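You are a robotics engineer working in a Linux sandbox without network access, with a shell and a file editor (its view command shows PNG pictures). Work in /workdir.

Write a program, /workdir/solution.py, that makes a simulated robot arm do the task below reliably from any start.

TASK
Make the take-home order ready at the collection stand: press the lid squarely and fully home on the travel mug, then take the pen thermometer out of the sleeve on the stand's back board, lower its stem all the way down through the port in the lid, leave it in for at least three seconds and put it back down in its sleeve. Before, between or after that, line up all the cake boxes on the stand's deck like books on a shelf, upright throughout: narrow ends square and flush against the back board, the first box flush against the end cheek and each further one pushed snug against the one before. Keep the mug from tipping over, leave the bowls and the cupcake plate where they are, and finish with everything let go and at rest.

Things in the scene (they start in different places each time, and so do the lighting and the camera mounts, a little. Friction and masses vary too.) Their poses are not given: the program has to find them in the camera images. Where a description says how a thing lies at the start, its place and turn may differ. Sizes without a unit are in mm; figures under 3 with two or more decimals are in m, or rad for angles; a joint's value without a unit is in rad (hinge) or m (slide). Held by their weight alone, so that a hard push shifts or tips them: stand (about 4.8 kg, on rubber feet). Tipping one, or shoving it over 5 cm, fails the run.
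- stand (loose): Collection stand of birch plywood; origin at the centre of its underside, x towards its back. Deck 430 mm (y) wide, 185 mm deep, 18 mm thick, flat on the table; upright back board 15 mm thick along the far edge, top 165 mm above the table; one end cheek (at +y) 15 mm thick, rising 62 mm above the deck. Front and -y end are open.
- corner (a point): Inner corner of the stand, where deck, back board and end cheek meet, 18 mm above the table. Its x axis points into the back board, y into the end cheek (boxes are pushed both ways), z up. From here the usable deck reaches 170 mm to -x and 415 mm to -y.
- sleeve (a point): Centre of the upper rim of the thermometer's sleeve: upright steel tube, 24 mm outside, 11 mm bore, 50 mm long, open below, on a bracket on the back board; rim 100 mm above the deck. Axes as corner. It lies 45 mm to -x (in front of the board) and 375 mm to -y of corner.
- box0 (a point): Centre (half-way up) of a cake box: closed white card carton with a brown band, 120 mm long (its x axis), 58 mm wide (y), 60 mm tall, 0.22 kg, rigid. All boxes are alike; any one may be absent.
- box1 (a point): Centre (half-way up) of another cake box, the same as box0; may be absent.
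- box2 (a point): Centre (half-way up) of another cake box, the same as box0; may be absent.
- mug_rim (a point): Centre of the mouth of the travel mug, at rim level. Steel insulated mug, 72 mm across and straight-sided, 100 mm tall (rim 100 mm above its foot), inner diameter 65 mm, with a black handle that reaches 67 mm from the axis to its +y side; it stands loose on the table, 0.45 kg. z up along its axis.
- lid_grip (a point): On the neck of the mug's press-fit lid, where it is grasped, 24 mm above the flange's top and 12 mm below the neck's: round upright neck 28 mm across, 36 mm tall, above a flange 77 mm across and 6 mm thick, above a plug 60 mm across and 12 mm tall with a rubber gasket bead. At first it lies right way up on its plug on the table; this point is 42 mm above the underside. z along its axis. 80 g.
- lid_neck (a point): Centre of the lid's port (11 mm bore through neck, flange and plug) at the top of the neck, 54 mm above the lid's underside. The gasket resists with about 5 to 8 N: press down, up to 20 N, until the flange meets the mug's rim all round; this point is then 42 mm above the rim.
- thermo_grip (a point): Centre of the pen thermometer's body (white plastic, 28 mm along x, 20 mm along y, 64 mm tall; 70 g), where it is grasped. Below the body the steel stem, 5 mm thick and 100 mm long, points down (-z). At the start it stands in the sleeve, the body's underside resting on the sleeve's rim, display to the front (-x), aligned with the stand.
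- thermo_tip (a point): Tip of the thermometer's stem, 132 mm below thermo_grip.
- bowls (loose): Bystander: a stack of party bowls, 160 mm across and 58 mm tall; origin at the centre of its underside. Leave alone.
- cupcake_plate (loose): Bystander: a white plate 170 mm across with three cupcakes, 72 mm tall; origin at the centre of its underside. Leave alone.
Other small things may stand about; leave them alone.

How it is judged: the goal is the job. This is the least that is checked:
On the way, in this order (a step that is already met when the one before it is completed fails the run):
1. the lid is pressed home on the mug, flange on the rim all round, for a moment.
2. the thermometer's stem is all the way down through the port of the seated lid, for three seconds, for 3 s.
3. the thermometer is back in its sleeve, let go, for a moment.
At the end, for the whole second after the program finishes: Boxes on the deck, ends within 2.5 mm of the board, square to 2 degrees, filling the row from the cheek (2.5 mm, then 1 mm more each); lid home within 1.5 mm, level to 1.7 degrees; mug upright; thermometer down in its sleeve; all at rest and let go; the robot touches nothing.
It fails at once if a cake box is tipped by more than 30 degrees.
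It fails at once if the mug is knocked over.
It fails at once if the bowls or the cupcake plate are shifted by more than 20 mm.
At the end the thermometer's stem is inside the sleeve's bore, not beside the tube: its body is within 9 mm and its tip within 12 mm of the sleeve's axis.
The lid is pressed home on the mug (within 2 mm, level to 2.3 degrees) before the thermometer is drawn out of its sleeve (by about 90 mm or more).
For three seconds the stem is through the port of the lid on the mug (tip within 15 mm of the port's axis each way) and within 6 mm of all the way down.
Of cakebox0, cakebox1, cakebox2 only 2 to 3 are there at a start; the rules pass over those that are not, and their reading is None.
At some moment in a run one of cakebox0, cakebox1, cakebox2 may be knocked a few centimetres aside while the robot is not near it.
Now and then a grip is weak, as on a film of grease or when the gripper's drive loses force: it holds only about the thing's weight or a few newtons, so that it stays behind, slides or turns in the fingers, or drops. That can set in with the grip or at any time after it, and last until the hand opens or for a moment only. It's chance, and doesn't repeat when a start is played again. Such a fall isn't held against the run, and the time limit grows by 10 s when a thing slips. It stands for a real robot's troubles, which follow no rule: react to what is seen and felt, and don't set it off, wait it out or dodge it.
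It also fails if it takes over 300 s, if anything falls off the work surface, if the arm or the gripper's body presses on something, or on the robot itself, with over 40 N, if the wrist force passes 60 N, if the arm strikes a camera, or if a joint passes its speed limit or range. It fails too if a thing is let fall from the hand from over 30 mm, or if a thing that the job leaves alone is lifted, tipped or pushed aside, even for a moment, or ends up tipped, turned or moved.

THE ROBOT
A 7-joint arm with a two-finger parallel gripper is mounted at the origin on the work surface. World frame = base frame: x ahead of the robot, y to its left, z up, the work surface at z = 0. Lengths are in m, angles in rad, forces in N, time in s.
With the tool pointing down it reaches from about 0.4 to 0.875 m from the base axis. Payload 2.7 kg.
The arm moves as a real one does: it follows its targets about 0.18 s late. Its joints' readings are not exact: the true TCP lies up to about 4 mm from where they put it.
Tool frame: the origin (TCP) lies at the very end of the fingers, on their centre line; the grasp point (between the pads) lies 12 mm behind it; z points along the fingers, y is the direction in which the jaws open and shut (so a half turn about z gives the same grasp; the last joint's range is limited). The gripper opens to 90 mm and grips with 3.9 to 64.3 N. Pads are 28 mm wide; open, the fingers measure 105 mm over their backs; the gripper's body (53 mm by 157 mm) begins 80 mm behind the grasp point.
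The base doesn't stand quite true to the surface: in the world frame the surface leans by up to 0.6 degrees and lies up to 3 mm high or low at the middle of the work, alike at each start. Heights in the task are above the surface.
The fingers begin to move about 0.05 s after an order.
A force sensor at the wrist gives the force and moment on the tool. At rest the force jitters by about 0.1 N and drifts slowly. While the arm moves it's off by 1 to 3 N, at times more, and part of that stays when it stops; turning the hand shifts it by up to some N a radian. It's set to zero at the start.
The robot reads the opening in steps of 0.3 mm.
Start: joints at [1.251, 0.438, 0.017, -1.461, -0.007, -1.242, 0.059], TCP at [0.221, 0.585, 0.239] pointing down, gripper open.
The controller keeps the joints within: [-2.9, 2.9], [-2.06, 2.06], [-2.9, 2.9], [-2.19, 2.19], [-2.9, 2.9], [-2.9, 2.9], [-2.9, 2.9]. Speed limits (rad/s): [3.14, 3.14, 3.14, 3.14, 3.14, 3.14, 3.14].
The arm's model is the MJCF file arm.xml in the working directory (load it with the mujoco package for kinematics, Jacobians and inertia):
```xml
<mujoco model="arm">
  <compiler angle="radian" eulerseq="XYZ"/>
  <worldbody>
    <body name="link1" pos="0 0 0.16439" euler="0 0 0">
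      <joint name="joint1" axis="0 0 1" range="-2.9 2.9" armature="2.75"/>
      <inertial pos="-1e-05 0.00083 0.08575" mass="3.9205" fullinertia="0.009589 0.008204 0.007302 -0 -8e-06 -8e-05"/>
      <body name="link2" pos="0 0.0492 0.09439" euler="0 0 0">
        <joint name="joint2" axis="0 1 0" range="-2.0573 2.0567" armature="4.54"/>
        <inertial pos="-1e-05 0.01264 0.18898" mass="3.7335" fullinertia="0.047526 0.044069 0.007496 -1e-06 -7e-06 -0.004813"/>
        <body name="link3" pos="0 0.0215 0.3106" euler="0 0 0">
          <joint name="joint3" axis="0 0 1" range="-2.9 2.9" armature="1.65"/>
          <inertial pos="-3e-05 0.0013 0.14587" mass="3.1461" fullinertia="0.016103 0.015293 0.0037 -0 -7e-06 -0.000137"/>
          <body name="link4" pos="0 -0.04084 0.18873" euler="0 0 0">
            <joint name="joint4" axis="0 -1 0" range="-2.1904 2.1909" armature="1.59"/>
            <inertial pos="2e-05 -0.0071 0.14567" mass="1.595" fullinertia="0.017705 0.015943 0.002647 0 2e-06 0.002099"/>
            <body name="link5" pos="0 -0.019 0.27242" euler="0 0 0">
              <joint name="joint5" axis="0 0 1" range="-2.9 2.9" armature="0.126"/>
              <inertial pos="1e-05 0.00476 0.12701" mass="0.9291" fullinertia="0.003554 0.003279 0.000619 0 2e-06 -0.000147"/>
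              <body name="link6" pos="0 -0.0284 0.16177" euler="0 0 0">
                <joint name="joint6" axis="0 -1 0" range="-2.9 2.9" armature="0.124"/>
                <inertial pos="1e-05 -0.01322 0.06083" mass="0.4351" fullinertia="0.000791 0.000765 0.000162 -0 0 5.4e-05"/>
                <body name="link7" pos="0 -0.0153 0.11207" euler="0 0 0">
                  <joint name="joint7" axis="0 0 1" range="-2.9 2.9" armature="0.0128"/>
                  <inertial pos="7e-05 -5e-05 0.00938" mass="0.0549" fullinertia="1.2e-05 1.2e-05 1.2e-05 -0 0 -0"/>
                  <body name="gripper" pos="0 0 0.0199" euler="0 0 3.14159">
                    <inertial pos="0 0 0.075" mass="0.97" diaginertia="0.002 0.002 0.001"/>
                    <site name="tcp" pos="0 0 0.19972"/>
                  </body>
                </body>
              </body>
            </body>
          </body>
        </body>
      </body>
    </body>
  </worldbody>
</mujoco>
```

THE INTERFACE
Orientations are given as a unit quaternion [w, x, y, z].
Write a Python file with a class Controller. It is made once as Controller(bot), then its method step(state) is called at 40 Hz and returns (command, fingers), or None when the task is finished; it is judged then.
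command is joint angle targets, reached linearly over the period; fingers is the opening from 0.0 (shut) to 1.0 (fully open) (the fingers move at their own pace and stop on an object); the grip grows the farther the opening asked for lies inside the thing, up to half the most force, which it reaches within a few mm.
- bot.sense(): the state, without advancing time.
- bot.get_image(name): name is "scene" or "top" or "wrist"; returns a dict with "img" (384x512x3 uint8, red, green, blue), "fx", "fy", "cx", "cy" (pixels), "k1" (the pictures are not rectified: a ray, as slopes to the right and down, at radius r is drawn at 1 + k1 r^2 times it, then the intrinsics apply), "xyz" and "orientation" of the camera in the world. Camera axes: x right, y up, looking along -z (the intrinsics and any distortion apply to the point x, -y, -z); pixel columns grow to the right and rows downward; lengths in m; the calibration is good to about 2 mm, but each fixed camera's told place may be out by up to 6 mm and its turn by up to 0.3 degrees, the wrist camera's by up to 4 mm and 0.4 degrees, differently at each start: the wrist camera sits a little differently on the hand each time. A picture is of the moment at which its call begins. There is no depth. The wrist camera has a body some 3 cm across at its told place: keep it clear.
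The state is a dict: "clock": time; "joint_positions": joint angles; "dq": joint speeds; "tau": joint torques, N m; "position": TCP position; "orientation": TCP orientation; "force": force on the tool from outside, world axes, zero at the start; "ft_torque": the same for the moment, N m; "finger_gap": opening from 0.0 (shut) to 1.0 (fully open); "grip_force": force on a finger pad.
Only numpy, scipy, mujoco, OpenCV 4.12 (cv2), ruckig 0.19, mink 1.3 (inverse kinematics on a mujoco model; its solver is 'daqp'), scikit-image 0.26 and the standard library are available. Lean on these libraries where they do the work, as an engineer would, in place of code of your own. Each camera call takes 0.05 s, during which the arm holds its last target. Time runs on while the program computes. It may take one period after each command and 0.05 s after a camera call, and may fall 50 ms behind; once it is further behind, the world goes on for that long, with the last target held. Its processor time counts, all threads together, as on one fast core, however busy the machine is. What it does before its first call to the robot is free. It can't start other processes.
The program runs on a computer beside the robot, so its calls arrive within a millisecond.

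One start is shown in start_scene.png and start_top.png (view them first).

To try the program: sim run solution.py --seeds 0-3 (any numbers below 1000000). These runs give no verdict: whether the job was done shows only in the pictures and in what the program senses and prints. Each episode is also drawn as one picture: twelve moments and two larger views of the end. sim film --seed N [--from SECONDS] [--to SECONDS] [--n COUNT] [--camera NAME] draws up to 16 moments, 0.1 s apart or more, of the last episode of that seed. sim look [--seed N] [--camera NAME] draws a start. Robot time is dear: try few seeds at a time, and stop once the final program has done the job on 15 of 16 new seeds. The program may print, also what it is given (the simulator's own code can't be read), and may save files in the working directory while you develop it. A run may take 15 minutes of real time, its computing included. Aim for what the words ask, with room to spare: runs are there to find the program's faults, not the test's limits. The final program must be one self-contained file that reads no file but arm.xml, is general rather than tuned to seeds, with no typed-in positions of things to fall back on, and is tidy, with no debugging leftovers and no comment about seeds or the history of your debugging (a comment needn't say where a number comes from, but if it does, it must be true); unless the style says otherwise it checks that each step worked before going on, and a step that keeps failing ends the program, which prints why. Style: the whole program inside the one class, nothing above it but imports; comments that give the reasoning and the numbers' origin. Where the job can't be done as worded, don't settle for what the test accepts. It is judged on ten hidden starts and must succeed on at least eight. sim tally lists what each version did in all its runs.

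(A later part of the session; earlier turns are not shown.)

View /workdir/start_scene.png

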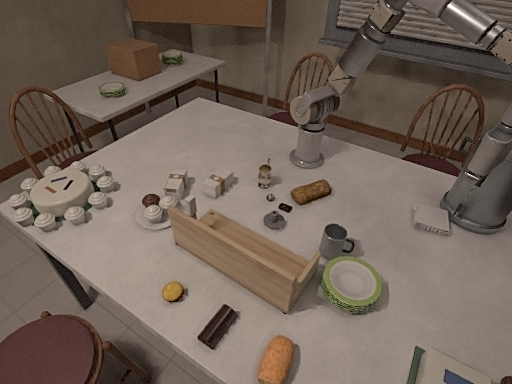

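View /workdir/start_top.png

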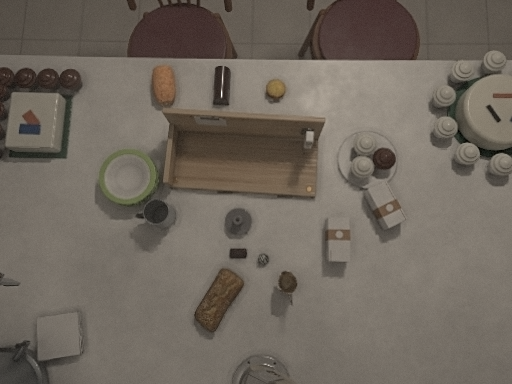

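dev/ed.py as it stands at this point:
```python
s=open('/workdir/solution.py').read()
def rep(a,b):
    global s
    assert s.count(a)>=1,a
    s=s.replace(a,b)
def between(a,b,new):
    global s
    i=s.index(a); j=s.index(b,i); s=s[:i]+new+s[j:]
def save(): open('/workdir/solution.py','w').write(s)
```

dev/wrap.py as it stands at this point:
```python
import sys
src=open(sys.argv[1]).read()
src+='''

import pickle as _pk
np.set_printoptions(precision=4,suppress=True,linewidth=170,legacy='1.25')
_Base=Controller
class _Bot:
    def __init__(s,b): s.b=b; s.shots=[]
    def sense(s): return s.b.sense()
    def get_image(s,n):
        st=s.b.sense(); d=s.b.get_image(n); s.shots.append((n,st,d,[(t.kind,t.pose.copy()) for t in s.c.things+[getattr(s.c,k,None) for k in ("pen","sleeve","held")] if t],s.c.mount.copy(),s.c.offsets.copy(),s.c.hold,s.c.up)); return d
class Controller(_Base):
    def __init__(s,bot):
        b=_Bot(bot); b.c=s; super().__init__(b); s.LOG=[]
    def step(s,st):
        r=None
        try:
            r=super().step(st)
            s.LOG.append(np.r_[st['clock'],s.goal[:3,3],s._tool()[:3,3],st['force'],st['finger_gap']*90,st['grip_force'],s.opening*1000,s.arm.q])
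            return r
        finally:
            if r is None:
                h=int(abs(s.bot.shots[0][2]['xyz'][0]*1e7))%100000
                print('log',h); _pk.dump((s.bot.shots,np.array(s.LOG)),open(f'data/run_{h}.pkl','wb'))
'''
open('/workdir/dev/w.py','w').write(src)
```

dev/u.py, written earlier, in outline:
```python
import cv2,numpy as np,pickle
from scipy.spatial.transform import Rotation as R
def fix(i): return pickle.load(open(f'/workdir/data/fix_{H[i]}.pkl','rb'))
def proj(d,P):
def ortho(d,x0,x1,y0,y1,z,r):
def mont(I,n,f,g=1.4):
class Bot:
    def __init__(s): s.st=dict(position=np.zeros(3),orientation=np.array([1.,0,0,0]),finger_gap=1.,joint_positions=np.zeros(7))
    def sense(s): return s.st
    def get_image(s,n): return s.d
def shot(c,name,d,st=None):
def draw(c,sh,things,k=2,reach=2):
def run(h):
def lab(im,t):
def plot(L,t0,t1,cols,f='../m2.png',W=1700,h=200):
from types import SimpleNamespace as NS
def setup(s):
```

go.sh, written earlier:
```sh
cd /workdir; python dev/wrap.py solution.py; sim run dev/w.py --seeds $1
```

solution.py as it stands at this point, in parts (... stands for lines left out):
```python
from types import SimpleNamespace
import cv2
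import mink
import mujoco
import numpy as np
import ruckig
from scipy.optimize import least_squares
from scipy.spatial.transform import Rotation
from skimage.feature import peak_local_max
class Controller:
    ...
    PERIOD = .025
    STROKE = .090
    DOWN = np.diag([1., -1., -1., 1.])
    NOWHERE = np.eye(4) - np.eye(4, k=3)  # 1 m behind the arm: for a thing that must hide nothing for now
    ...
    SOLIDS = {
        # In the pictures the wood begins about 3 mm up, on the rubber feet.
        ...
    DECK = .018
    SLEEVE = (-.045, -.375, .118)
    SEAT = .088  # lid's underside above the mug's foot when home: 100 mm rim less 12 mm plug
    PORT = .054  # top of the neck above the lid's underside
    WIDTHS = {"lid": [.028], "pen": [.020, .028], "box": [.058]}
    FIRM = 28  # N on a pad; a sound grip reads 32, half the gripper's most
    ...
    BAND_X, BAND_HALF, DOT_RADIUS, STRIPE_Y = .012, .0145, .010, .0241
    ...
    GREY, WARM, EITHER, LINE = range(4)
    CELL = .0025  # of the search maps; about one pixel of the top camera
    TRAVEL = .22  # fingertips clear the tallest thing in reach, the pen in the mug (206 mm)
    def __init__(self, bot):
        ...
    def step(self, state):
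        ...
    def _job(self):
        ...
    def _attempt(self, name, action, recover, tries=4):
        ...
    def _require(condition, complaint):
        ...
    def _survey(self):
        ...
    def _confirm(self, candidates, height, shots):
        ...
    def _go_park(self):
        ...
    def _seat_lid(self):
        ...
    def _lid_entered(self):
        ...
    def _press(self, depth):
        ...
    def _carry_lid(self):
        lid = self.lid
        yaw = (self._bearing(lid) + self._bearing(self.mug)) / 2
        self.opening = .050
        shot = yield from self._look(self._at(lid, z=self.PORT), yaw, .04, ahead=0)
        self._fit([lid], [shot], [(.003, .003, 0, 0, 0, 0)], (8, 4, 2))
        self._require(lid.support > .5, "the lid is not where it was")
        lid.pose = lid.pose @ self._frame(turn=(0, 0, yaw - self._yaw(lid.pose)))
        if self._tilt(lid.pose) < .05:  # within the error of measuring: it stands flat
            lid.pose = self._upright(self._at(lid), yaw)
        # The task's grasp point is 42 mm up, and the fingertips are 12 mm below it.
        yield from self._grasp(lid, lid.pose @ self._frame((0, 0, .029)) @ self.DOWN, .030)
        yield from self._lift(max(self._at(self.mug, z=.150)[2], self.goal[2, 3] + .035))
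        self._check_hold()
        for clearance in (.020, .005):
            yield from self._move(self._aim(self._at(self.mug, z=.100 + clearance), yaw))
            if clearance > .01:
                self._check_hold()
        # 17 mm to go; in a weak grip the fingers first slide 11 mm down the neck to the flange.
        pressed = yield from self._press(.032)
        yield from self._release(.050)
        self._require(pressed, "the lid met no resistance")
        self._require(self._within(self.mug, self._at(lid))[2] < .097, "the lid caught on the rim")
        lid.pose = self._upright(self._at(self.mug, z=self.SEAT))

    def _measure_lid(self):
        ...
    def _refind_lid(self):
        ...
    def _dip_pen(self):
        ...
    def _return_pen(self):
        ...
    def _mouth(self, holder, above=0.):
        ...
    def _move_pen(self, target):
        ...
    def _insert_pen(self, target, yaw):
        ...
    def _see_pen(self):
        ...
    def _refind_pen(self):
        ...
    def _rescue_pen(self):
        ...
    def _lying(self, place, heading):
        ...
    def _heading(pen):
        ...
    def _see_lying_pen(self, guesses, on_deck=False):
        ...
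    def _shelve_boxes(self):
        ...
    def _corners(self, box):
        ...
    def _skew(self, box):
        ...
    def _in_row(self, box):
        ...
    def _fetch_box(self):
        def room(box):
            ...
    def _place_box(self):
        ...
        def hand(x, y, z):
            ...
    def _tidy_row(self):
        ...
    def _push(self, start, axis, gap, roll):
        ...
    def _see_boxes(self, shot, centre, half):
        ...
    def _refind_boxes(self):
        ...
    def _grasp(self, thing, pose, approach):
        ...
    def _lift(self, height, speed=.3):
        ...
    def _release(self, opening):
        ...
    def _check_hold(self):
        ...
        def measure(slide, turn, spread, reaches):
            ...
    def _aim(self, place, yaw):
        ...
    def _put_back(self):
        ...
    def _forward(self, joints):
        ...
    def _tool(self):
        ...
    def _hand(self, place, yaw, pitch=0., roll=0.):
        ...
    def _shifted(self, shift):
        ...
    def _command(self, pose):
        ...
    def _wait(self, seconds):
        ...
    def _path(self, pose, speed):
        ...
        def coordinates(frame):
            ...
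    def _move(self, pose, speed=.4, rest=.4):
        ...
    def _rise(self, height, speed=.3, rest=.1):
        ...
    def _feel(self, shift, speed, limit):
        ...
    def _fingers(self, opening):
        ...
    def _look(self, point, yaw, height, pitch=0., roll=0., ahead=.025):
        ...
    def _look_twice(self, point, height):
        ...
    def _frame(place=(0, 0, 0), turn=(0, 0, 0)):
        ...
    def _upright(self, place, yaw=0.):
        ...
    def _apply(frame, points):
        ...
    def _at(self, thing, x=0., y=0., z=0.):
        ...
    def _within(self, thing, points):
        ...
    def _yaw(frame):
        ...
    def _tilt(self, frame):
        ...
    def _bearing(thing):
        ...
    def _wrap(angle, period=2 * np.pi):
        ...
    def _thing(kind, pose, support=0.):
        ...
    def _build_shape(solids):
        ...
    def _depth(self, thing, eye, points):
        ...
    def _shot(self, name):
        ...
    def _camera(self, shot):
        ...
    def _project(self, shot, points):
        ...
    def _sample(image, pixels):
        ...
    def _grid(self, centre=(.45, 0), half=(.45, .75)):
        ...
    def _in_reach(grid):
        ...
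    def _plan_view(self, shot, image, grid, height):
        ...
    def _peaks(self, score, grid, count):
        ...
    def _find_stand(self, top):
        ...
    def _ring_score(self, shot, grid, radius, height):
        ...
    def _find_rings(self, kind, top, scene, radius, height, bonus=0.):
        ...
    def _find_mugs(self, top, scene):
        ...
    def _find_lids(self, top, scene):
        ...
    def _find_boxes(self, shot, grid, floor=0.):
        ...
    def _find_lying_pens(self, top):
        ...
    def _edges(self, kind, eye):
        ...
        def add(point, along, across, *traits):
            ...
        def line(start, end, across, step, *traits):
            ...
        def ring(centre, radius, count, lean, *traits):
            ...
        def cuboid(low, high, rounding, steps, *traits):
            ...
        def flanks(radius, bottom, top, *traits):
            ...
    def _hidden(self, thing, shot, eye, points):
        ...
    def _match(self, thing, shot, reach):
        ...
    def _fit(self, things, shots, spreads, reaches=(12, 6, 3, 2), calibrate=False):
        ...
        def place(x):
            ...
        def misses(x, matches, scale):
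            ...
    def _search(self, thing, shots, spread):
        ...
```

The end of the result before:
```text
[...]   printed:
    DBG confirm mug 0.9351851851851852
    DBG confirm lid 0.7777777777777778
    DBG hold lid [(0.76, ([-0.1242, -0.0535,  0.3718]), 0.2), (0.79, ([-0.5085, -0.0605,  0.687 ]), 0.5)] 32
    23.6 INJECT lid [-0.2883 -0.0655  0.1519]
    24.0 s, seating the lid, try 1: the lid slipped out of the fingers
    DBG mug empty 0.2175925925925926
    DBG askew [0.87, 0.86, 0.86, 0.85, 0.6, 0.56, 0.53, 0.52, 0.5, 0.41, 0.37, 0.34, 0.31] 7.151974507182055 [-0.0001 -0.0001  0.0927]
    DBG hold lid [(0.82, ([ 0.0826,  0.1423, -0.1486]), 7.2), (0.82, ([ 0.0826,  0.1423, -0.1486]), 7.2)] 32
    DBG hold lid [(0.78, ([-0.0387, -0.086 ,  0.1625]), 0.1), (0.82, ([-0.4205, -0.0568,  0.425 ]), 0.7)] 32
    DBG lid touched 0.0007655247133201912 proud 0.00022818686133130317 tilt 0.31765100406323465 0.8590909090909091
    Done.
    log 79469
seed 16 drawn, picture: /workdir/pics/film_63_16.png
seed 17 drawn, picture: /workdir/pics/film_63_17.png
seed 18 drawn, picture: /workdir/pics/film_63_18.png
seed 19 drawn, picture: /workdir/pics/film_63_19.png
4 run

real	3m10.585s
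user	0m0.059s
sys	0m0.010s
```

```bash
cd /workdir/dev; python - <<'E'
from ed import *
between("        yield from self._lift(max(self._at(self.mug","        # 17 mm to go",'''        yield from self._lift(self._at(self.mug, z=.170)[2])
        # From 75 mm short of the mug, one picture shows both the lid in hand and the whole rim.
        yield from self._move(self._hand(self._at(self.mug, z=.170), yaw) @ self._frame((-.075, 0, 0)))
        self._search(self.mug, [self._check_hold()], (.004, .004, 0, 0, 0, 0))
        print("DBG mug", self.mug.support)
        self._require(self.mug.support > .5, "the mug does not fit its picture")
        yield from self._move(self._aim(self._at(self.mug, z=.125), yaw))
        self._check_hold()
        yield from self._move(self._aim(self._at(self.mug, z=.105), yaw))
''')
rep("yield from self._lift(self._at(self.mug, z=.170)[2])","yield from self._lift(max(self._at(self.mug, z=.170)[2], self.goal[2, 3] + .040))")
save()
E
cd ..; python dev/wrap.py solution.py; (cat dev/w.py dev/inj.py; echo "PLAN={'lid':.17}
def _no(s): yield from ()
Controller._dip_pen=Controller._return_pen=_no") > dev/w2.py; sim run dev/w2.py --seeds 16 | grep -v -e "DBG survey" | sed 's/np.float..//g; s/array//g' | cut -c1-220; time sh go.sh 20-29 > o3.txt; grep -v -e "DBG box" -e "DBG survey" -e "DBG hold" -e drawn -e "DBG see" -e confirm -e printed -e before o3.txt | sed 's/array//g' | cut -c1-200
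```

```text
seed 16: ran (70.24 s, 4.29 s of it while the program computed)
  peaks (forces smoothed over 0.04 s; joint_speed as a share of its limit): {'wrist_N': 2.05, 'joint_speed': 0.72}
  printed:
    DBG confirm mug 0.8425925925925926
    DBG confirm lid 0.7948717948717948
    23.5 INJECT lid [-0.3769 -0.0077  0.1721]
    23.8 s, seating the lid, try 1: the lid slipped out of the fingers
    DBG mug empty 0.8935185185185185
    DBG confirm lid 0.452991452991453
    DBG confirm lid 0.26495726495726496
    DBG confirm lid 0.3504273504273504
    38.0 s, seating the lid, try 2: the lid is not to be seen
    DBG mug empty 0.8657407407407407
    DBG confirm lid 0.39316239316239315
    DBG confirm lid 0.24561403508771928
    DBG confirm lid 0.23636363636363636
    53.0 s, seating the lid, try 3: the lid is not to be seen
    DBG mug empty 0.8981481481481481
    DBG confirm lid 0.4017094017094017
    DBG confirm lid 0.3135593220338983
    DBG confirm lid 0.2545454545454545
    68.2 s, seating the lid, try 4: the lid is not to be seen
    Stopped: seating the lid failed 4 times, the last time because the lid is not to be seen.
    log 52710
seed 16 drawn, picture: /workdir/pics/film_64_16.png
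1 run
seed 20: ran (183.68 s, 4.31 s of it while the program computed)
  peaks (forces smoothed over 0.04 s; joint_speed as a share of its limit): {'wrist_N': 16.0, 'joint_speed': 0.58}
    DBG mug 0.9166666666666666
    DBG lid touched -0.0009957977278478927 proud -0.002172004798044816 tilt 1.0807873879189116 0.8584070796460177
    DBG target lid 0.8952380952380953
    DBG pen rests True 0.004832245294343408
    DBG target sleeve 0.875
    DBG pen rests True 0.0015492757441177714
    DBG row [6.4893] [15.2542] [0.2223] [1.0]
    DBG row [0.9659] [0.9022] [0.445] [1.0]
    DBG row [0.9045 5.9587] [ 0.7972 15.1689] [0.4609 0.2738] [1.0, 1.0]
    DBG row [0.7757 1.3102] [0.2657 1.8451] [0.1971 0.7826] [1.0, 1.0]
    DBG row [0.794  0.7579] [0.1781 0.6211] [0.1771 0.2471] [1.0, 1.0]
    DBG row [0.7465 0.7951 5.425 ] [ 0.2307  0.6457 15.4386] [0.2241 0.2559 0.1965] [1.0, 1.0, 1.0]
    DBG row [0.8393 1.0496 0.6452] [-0.2117  0.2603  0.5291] [0.0157 0.1488 0.1928] [1.0, 1.0, 1.0]
    Done.
    log 67182
seed 21: ran (138.36 s, 3.23 s of it while the program computed)
  peaks (forces smoothed over 0.04 s; joint_speed as a share of its limit): {'wrist_N': 16.05, 'joint_speed': 0.57}
    DBG mug 0.9864864864864865
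    DBG lid touched 0.0004852281325866334 proud -0.00017735465088361546 tilt 0.430486009860478 0.8947368421052632
    DBG target lid 0.8365384615384616
    DBG pen rests True 0.0005965627161662271
    DBG target sleeve 0.8541666666666666
    DBG pen rests True 0.001611183146771519
    DBG row [6.0453] [13.4425] [0.1325] [1.0]
    DBG row [0.6684] [0.7116] [0.6783] [1.0]
    DBG row [0.886  7.3862] [ 0.7182 13.6761] [0.7247 0.0731] [1.0, 1.0]
    DBG row [0.7193 0.0173] [-0.498  -0.2977] [0.1656 0.0924] [1.0, 1.0]
    Done.
    log 62517
seed 22: ran (138.14 s, 4.12 s of it while the program computed)
  peaks (forces smoothed over 0.04 s; joint_speed as a share of its limit): {'wrist_N': 16.63, 'joint_speed': 0.58}
    DBG mug 1.0
    DBG lid touched -0.0004223795989737114 proud 0.0004390477201317716 tilt 0.27933759749128495 0.8646288209606987
    DBG target lid 0.9142857142857143
    DBG pen rests True 0.001329632253900714
    DBG target sleeve 1.0
    DBG pen rests True 0.0017232359679218185
    DBG row [3.3607] [12.644] [0.04] [1.0]
    DBG row [0.5964] [-0.0029] [0.3783] [1.0]
    DBG row [0.5013 3.6586] [ 0.0152 12.9651] [0.3905 0.1261] [1.0, 1.0]
    DBG row [0.6134 0.9099] [-0.0765  0.7434] [0.3452 0.6363] [1.0, 1.0]
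    Done.
    log 89668
seed 23: ran (140.95 s, 3.62 s of it while the program computed)
  peaks (forces smoothed over 0.04 s; joint_speed as a share of its limit): {'wrist_N': 15.22, 'joint_speed': 0.56}
    DBG mug 0.9722222222222222
    DBG lid touched -0.0007879052235180775 proud -0.00016288427283360496 tilt 0.34843510488665314 0.8602620087336245
    DBG target lid 0.8666666666666667
    DBG pen rests True 6.644678781678062e-06
    DBG target sleeve 0.7708333333333334
    DBG pen rests True 0.0014360638967055145
    DBG row [4.4919] [13.8956] [0.004] [1.0]
    DBG row [0.114] [0.32] [0.4496] [1.0]
    DBG row [0.123  3.7995] [ 0.2715 13.5621] [0.3975 0.0967] [1.0, 1.0]
    DBG row [-0.1965 -0.0119] [-0.6677 -0.2724] [0.0496 0.1733] [1.0, 1.0]
    Done.
    log 70628
seed 24: ran (144.37 s, 3.14 s of it while the program computed)
  peaks (forces smoothed over 0.04 s; joint_speed as a share of its limit): {'wrist_N': 16.55, 'joint_speed': 0.6}
    DBG mug 0.9324324324324325
    DBG lid touched -0.0013183825801785024 proud -0.0011955796115343947 tilt 0.6395717224467402 0.8584070796460177
    DBG target lid 0.8285714285714286
    DBG pen rests True 0.00013090743095553765
    DBG target sleeve 0.9583333333333334
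    DBG pen rests True -6.072751074337161e-05
    DBG row [4.3991] [14.1421] [0.4207] [1.0]
    DBG row [1.0238] [-0.0948] [0.2994] [1.0]
    DBG row [1.0066 5.8331] [-0.0926 13.7525] [0.2888 0.0945] [1.0, 1.0]
    DBG row [0.9677 1.1663] [-0.1285  0.2607] [0.2653 0.2106] [1.0, 1.0]
    Done.
    log 64154
seed 25: ran (146.53 s, 3.96 s of it while the program computed)
  peaks (forces smoothed over 0.04 s; joint_speed as a share of its limit): {'wrist_N': 16.18, 'joint_speed': 0.57}
    DBG mug 0.9736842105263158
    DBG lid touched 0.0005288102144436688 proud 0.00039771940471193534 tilt 0.8159741065101522 0.8363636363636363
    DBG target lid 0.8365384615384616
    DBG pen rests True 0.00026540962985635103
    DBG target sleeve 0.8958333333333334
    DBG pen rests True 0.0011611054352241264
    DBG row [4.7725] [13.0513] [0.1539] [1.0]
    DBG row [-0.0845] [0.4022] [0.5199] [1.0]
    DBG row [-0.1343  4.1987] [ 0.381  12.9994] [0.5101 0.0382] [1.0, 1.0]
    DBG row [-0.1195  0.3933] [0.2773 1.976 ] [0.4804 0.9645] [1.0, 1.0]
    DBG row [-0.1735  0.0361] [0.2798 0.4174] [0.4789 0.4049] [1.0, 1.0]
    Done.
    log 18938
seed 26: ran (138.72 s, 3.89 s of it while the program computed)
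  peaks (forces smoothed over 0.04 s; joint_speed as a share of its limit): {'wrist_N': 17.16, 'joint_speed': 0.57}
    DBG mug 0.8888888888888888
    DBG lid touched -0.0016476238180222827 proud -0.0006281322368230646 tilt 0.37731911545228225 0.8660714285714286
    DBG target lid 0.8571428571428571
    DBG pen rests True 0.0014901868379003473
    DBG target sleeve 1.0
    DBG pen rests True 0.0025389516813051458
    DBG row [2.5734] [14.1262] [0.1901] [1.0]
    DBG row [0.7562] [0.0691] [0.4475] [1.0]
    DBG row [0.7407 2.0137] [ 0.0478 14.026 ] [0.4641 0.1752] [1.0, 1.0]
    DBG row [0.5185 0.4275] [-0.7177 -0.5834] [0.11   0.1197] [1.0, 1.0]
    Done.
    log 8618
seed 27: ran (137.32 s, 3.57 s of it while the program computed)
  peaks (forces smoothed over 0.04 s; joint_speed as a share of its limit): {'wrist_N': 16.48, 'joint_speed': 0.58}
    DBG mug 0.9722222222222222
    DBG lid touched 0.0009802762690589092 proud 0.000128899705822888 tilt 0.4223407910171751 0.7869565217391304
    DBG target lid 0.8269230769230769
    DBG pen rests True 0.0013772466186718112
    DBG target sleeve 0.9791666666666666
    DBG pen rests True 0.001546403443474793
    DBG row [4.0272] [13.4146] [0.0394] [1.0]
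    DBG row [0.5097] [-0.5323] [0.1561] [1.0]
    DBG row [0.5164 3.983 ] [-0.6092 14.5938] [0.0966 0.0128] [1.0, 1.0]
    DBG row [0.5284 0.6833] [-0.5297  0.2533] [0.1414 0.3884] [1.0, 1.0]
    Done.
    log 52775
seed 28: ran (168.82 s, 4.15 s of it while the program computed)
  peaks (forces smoothed over 0.04 s; joint_speed as a share of its limit): {'wrist_N': 16.78, 'joint_speed': 0.58}
    DBG mug 0.8918918918918919
    DBG lid touched 0.0008095750797495957 proud 0.0004891556011263898 tilt 0.21030954961724901 0.8421052631578947
    DBG target lid 0.8761904761904762
    DBG pen rests True 0.001270543756341865
    DBG target sleeve 0.9166666666666666
    DBG pen rests True 0.0013313203000328462
    DBG row [3.2509] [13.8486] [0.0878] [1.0]
    DBG row [0.229] [-0.1545] [0.1124] [1.0]
    DBG row [0.3197 3.0095] [-0.1369 13.4193] [0.1351 0.0898] [1.0, 1.0]
    DBG row [0.4026 0.669 ] [-0.1526  0.5553] [0.104  0.4526] [1.0, 1.0]
    DBG row [0.3745 0.7826 3.3993] [-0.1702  0.5902 14.7202] [0.1    0.4341 0.0564] [1.0, 1.0, 1.0]
    DBG row [0.3663 0.5933 0.6882] [-0.0662  0.3703  1.0244] [0.1564 0.3922 0.5447] [1.0, 1.0, 1.0]
    Done.
    log 60474
seed 29: ran (138.02 s, 4.27 s of it while the program computed)
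  peaks (forces smoothed over 0.04 s; joint_speed as a share of its limit): {'wrist_N': 17.35, 'joint_speed': 0.76}
    DBG mug 0.9861111111111112
    DBG lid touched -0.0009175127737551039 proud -0.00016783137526840686 tilt 0.15689224375477834 0.8666666666666667
    DBG target lid 0.8653846153846154
    DBG pen rests True 0.0010236022292504665
    DBG target sleeve 0.9583333333333334
    DBG pen rests True 0.0017702903827467207
    DBG row [2.9333] [13.4665] [0.0243] [1.0]
    DBG row [0.5331] [-0.2675] [0.2568] [1.0]
    DBG row [0.5231 3.8236] [-0.3523 13.9318] [0.2116 0.5044] [1.0, 1.0]
    DBG row [0.5079 0.6309] [-0.3967  0.3517] [0.1843 0.425 ] [1.0, 1.0]
    Done.
    log 4075
10 run

real	17m2.377s
user	0m0.102s
sys	0m0.010s
```

```bash
cd /workdir; cat > dev/t15.py <<'E'
from u import *
import mujoco
for h in (4075,60474,52775,8618,18938,64154,20,21,22,23):
  S,L=run(h); c,_=setup(S[-1]); q=L[:,13:20]; v=abs(np.diff(q,axis=0))*40; i=v.max(1).argmax()
  e=np.array([np.linalg.norm(c._forward(x)[:3,3]-g) for x,g in zip(q,L[:,1:4])]); tl=np.array([np.degrees(np.arccos(-c._forward(x)[2,2])) for x in q]); late=L[:,0]>19
  print(h,'vmax',v.max().round(2),'t',L[i,0].round(1),v[i].argmax(),L[i,1:4],'err',(e.max()*1e3).round(1),L[e.argmax(),:4],'q3max',abs(q[:,2]).max().round(2),'q4',q[:,3].min().round(3),'q7',abs(q[:,6]).max().round(2),'tilt',tl[late].max().round(1))
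S,L=run(16); I=[s[2]['img'] for s in S[-8:]]
mont(I,4,'/workdir/m.png',1.3)
E
python dev/t15.py
```

View /workdir/m.png

```text
4075 vmax 2.4 t 105.6 6 [ 0.3966 -0.2155  0.2214] err 0.0 [112.9667   0.4986   0.0336   0.113 ] q3max 0.21 q4 -2.143 q7 2.11 tilt 4.7
60474 vmax 1.89 t 17.8 6 [0.426  0.1388 0.1092] err 0.0 [77.15    0.3895 -0.139   0.0218] q3max 0.19 q4 -2.17 q7 1.61 tilt 4.8
52775 vmax 1.9 t 17.5 6 [0.433  0.0981 0.1097] err 0.0 [17.5583  0.4318  0.0988  0.1073] q3max 0.09 q4 -2.162 q7 1.61 tilt 4.6
8618 vmax 2.4 t 76.7 2 [ 0.3705 -0.1036  0.132 ] err 0.7 [76.7083  0.3681 -0.1076  0.1247] q3max 0.62 q4 -2.17 q7 1.61 tilt 4.8
18938 vmax 1.85 t 17.4 6 [0.4491 0.1091 0.1121] err 0.0 [10.2     0.4307  0.124   0.1808] q3max 0.09 q4 -2.145 q7 1.61 tilt 4.6
64154 vmax 1.9 t 81.5 6 [ 0.4717 -0.0564  0.1139] err 0.0 [81.5583  0.4739 -0.0464  0.114 ] q3max 0.09 q4 -2.17 q7 1.61 tilt 4.5
20 vmax 1.88 t 18.0 6 [0.4628 0.1385 0.1116] err 0.0 [10.5083  0.4457  0.1448  0.1807] q3max 0.07 q4 -2.17 q7 1.61 tilt 4.2
21 vmax 1.84 t 18.2 6 [0.5007 0.2056 0.1135] err 0.0 [4.7583 0.4845 0.1421 0.2453] q3max 0.06 q4 -2.074 q7 1.6 tilt 4.5
22 vmax 1.89 t 17.9 6 [0.4244 0.1357 0.1107] err 0.0 [17.9167  0.4232  0.1362  0.1083] q3max 0.09 q4 -2.17 q7 1.9 tilt 4.7
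23 vmax 1.82 t 10.5 6 [0.4632 0.1636 0.1829] err 0.0 [10.5333  0.4646  0.165   0.1828] q3max 0.06 q4 -2.127 q7 1.6 tilt 4.7
/workdir/dev/t15.py:5: RuntimeWarning: invalid value encountered in arccos
  e=np.array([np.linalg.norm(c._forward(x)[:3,3]-g) for x,g in zip(q,L[:,1:4])]); tl=np.array([np.degrees(np.arccos(-c._forward(x)[2,2])) for x in q]); late=L[:,0]>19
```

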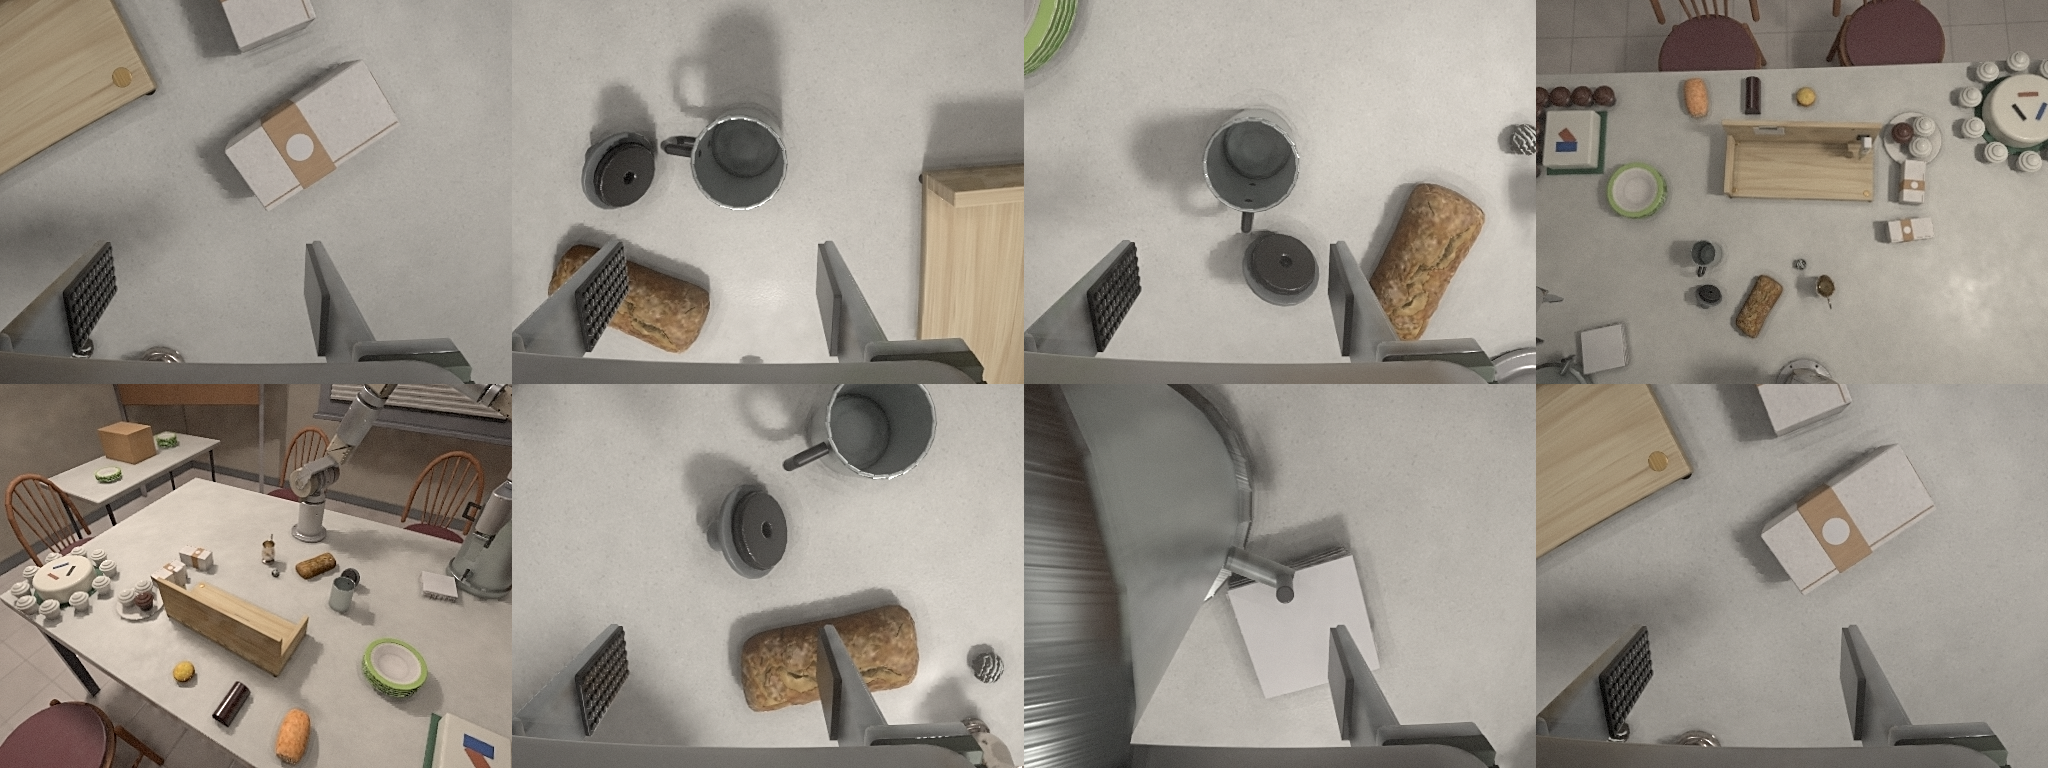

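```bash
cd /workdir; cat > dev/t16.py <<'E'
from u import *
import sys; sys.path.insert(0,'/workdir')
from solution import Controller; import mink
for oc,pc in ((.3,.003),(.06,.001),(.06,.003)):
 for r in (.43,.41,.39,.37):
  c=Controller(Bot()); c.reach_task.set_orientation_cost(oc); c.posture_task.set_cost(np.array([0,0,pc,0,pc,0,0]))
  c.arm.update(np.array([0,.3,0,-1.6,0,-1.24,0])); c.goal=c._forward(c.arm.q); Q=[]
  for z,sp in ((.085,.4),(.026,.04)):
   for w in list(c._path(c._hand((r,0,z),.3),sp))+[c._hand((r,0,z),.3)]*12: list(c._command(w)); Q.append(c.arm.q)
  T=c._forward(c.arm.q); print(oc,pc,r,(T-c.goal)[:3,3]*1e3,np.degrees(np.arccos(min(1,-T[2,2]))).round(1),c.arm.q.round(2),abs(np.diff(Q,axis=0)).max()*40)
E
python dev/t16.py
```

```text
0.3 0.003 0.43 [-0. -0.  0.] 0.0 [ 0.08  0.39  0.   -2.17  0.   -0.58 -0.22] 1.0761473054945014
0.3 0.003 0.41 [0.0349 0.     0.0084] 0.0 [ 0.26  0.41 -0.22 -2.17  0.16 -0.58 -0.37] 1.1689621197591649
0.3 0.003 0.39 [0.079  0.     0.0196] 0.0 [ 0.46  0.45 -0.45 -2.17  0.35 -0.59 -0.54] 2.4000000000000092
0.3 0.003 0.37 [0.1459 0.     0.0369] 0.0 [ 0.65  0.53 -0.69 -2.17  0.58 -0.63 -0.75] 2.4000000000000856
0.06 0.001 0.43 [-0. -0.  0.] 0.0 [ 0.08  0.39  0.   -2.17 -0.   -0.58 -0.22] 1.0093414784580412
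0.06 0.001 0.41 [0.0039 0.     0.0009] 0.0 [ 0.26  0.41 -0.22 -2.17  0.16 -0.58 -0.37] 1.0986986031058077
0.06 0.001 0.39 [0.0088 0.     0.0022] 0.0 [ 0.45  0.45 -0.45 -2.17  0.35 -0.59 -0.54] 2.188449850687757
0.06 0.001 0.37 [0.0161 0.     0.0041] 0.1 [ 0.64  0.53 -0.69 -2.17  0.57 -0.63 -0.75] 2.400000000000009
0.06 0.003 0.43 [ 0. -0. -0.] 0.0 [ 0.08  0.39  0.   -2.17  0.   -0.58 -0.22] 1.0755661880029432
0.06 0.003 0.41 [0.033  0.     0.0079] 0.2 [ 0.25  0.41 -0.21 -2.17  0.15 -0.58 -0.36] 1.168704324914387
0.06 0.003 0.39 [0.0736 0.     0.0182] 0.4 [ 0.44  0.45 -0.42 -2.17  0.32 -0.59 -0.52] 2.400000000000002
0.06 0.003 0.37 [0.1303 0.     0.0327] 0.7 [ 0.61  0.51 -0.64 -2.17  0.52 -0.63 -0.71] 2.400000000000009
```

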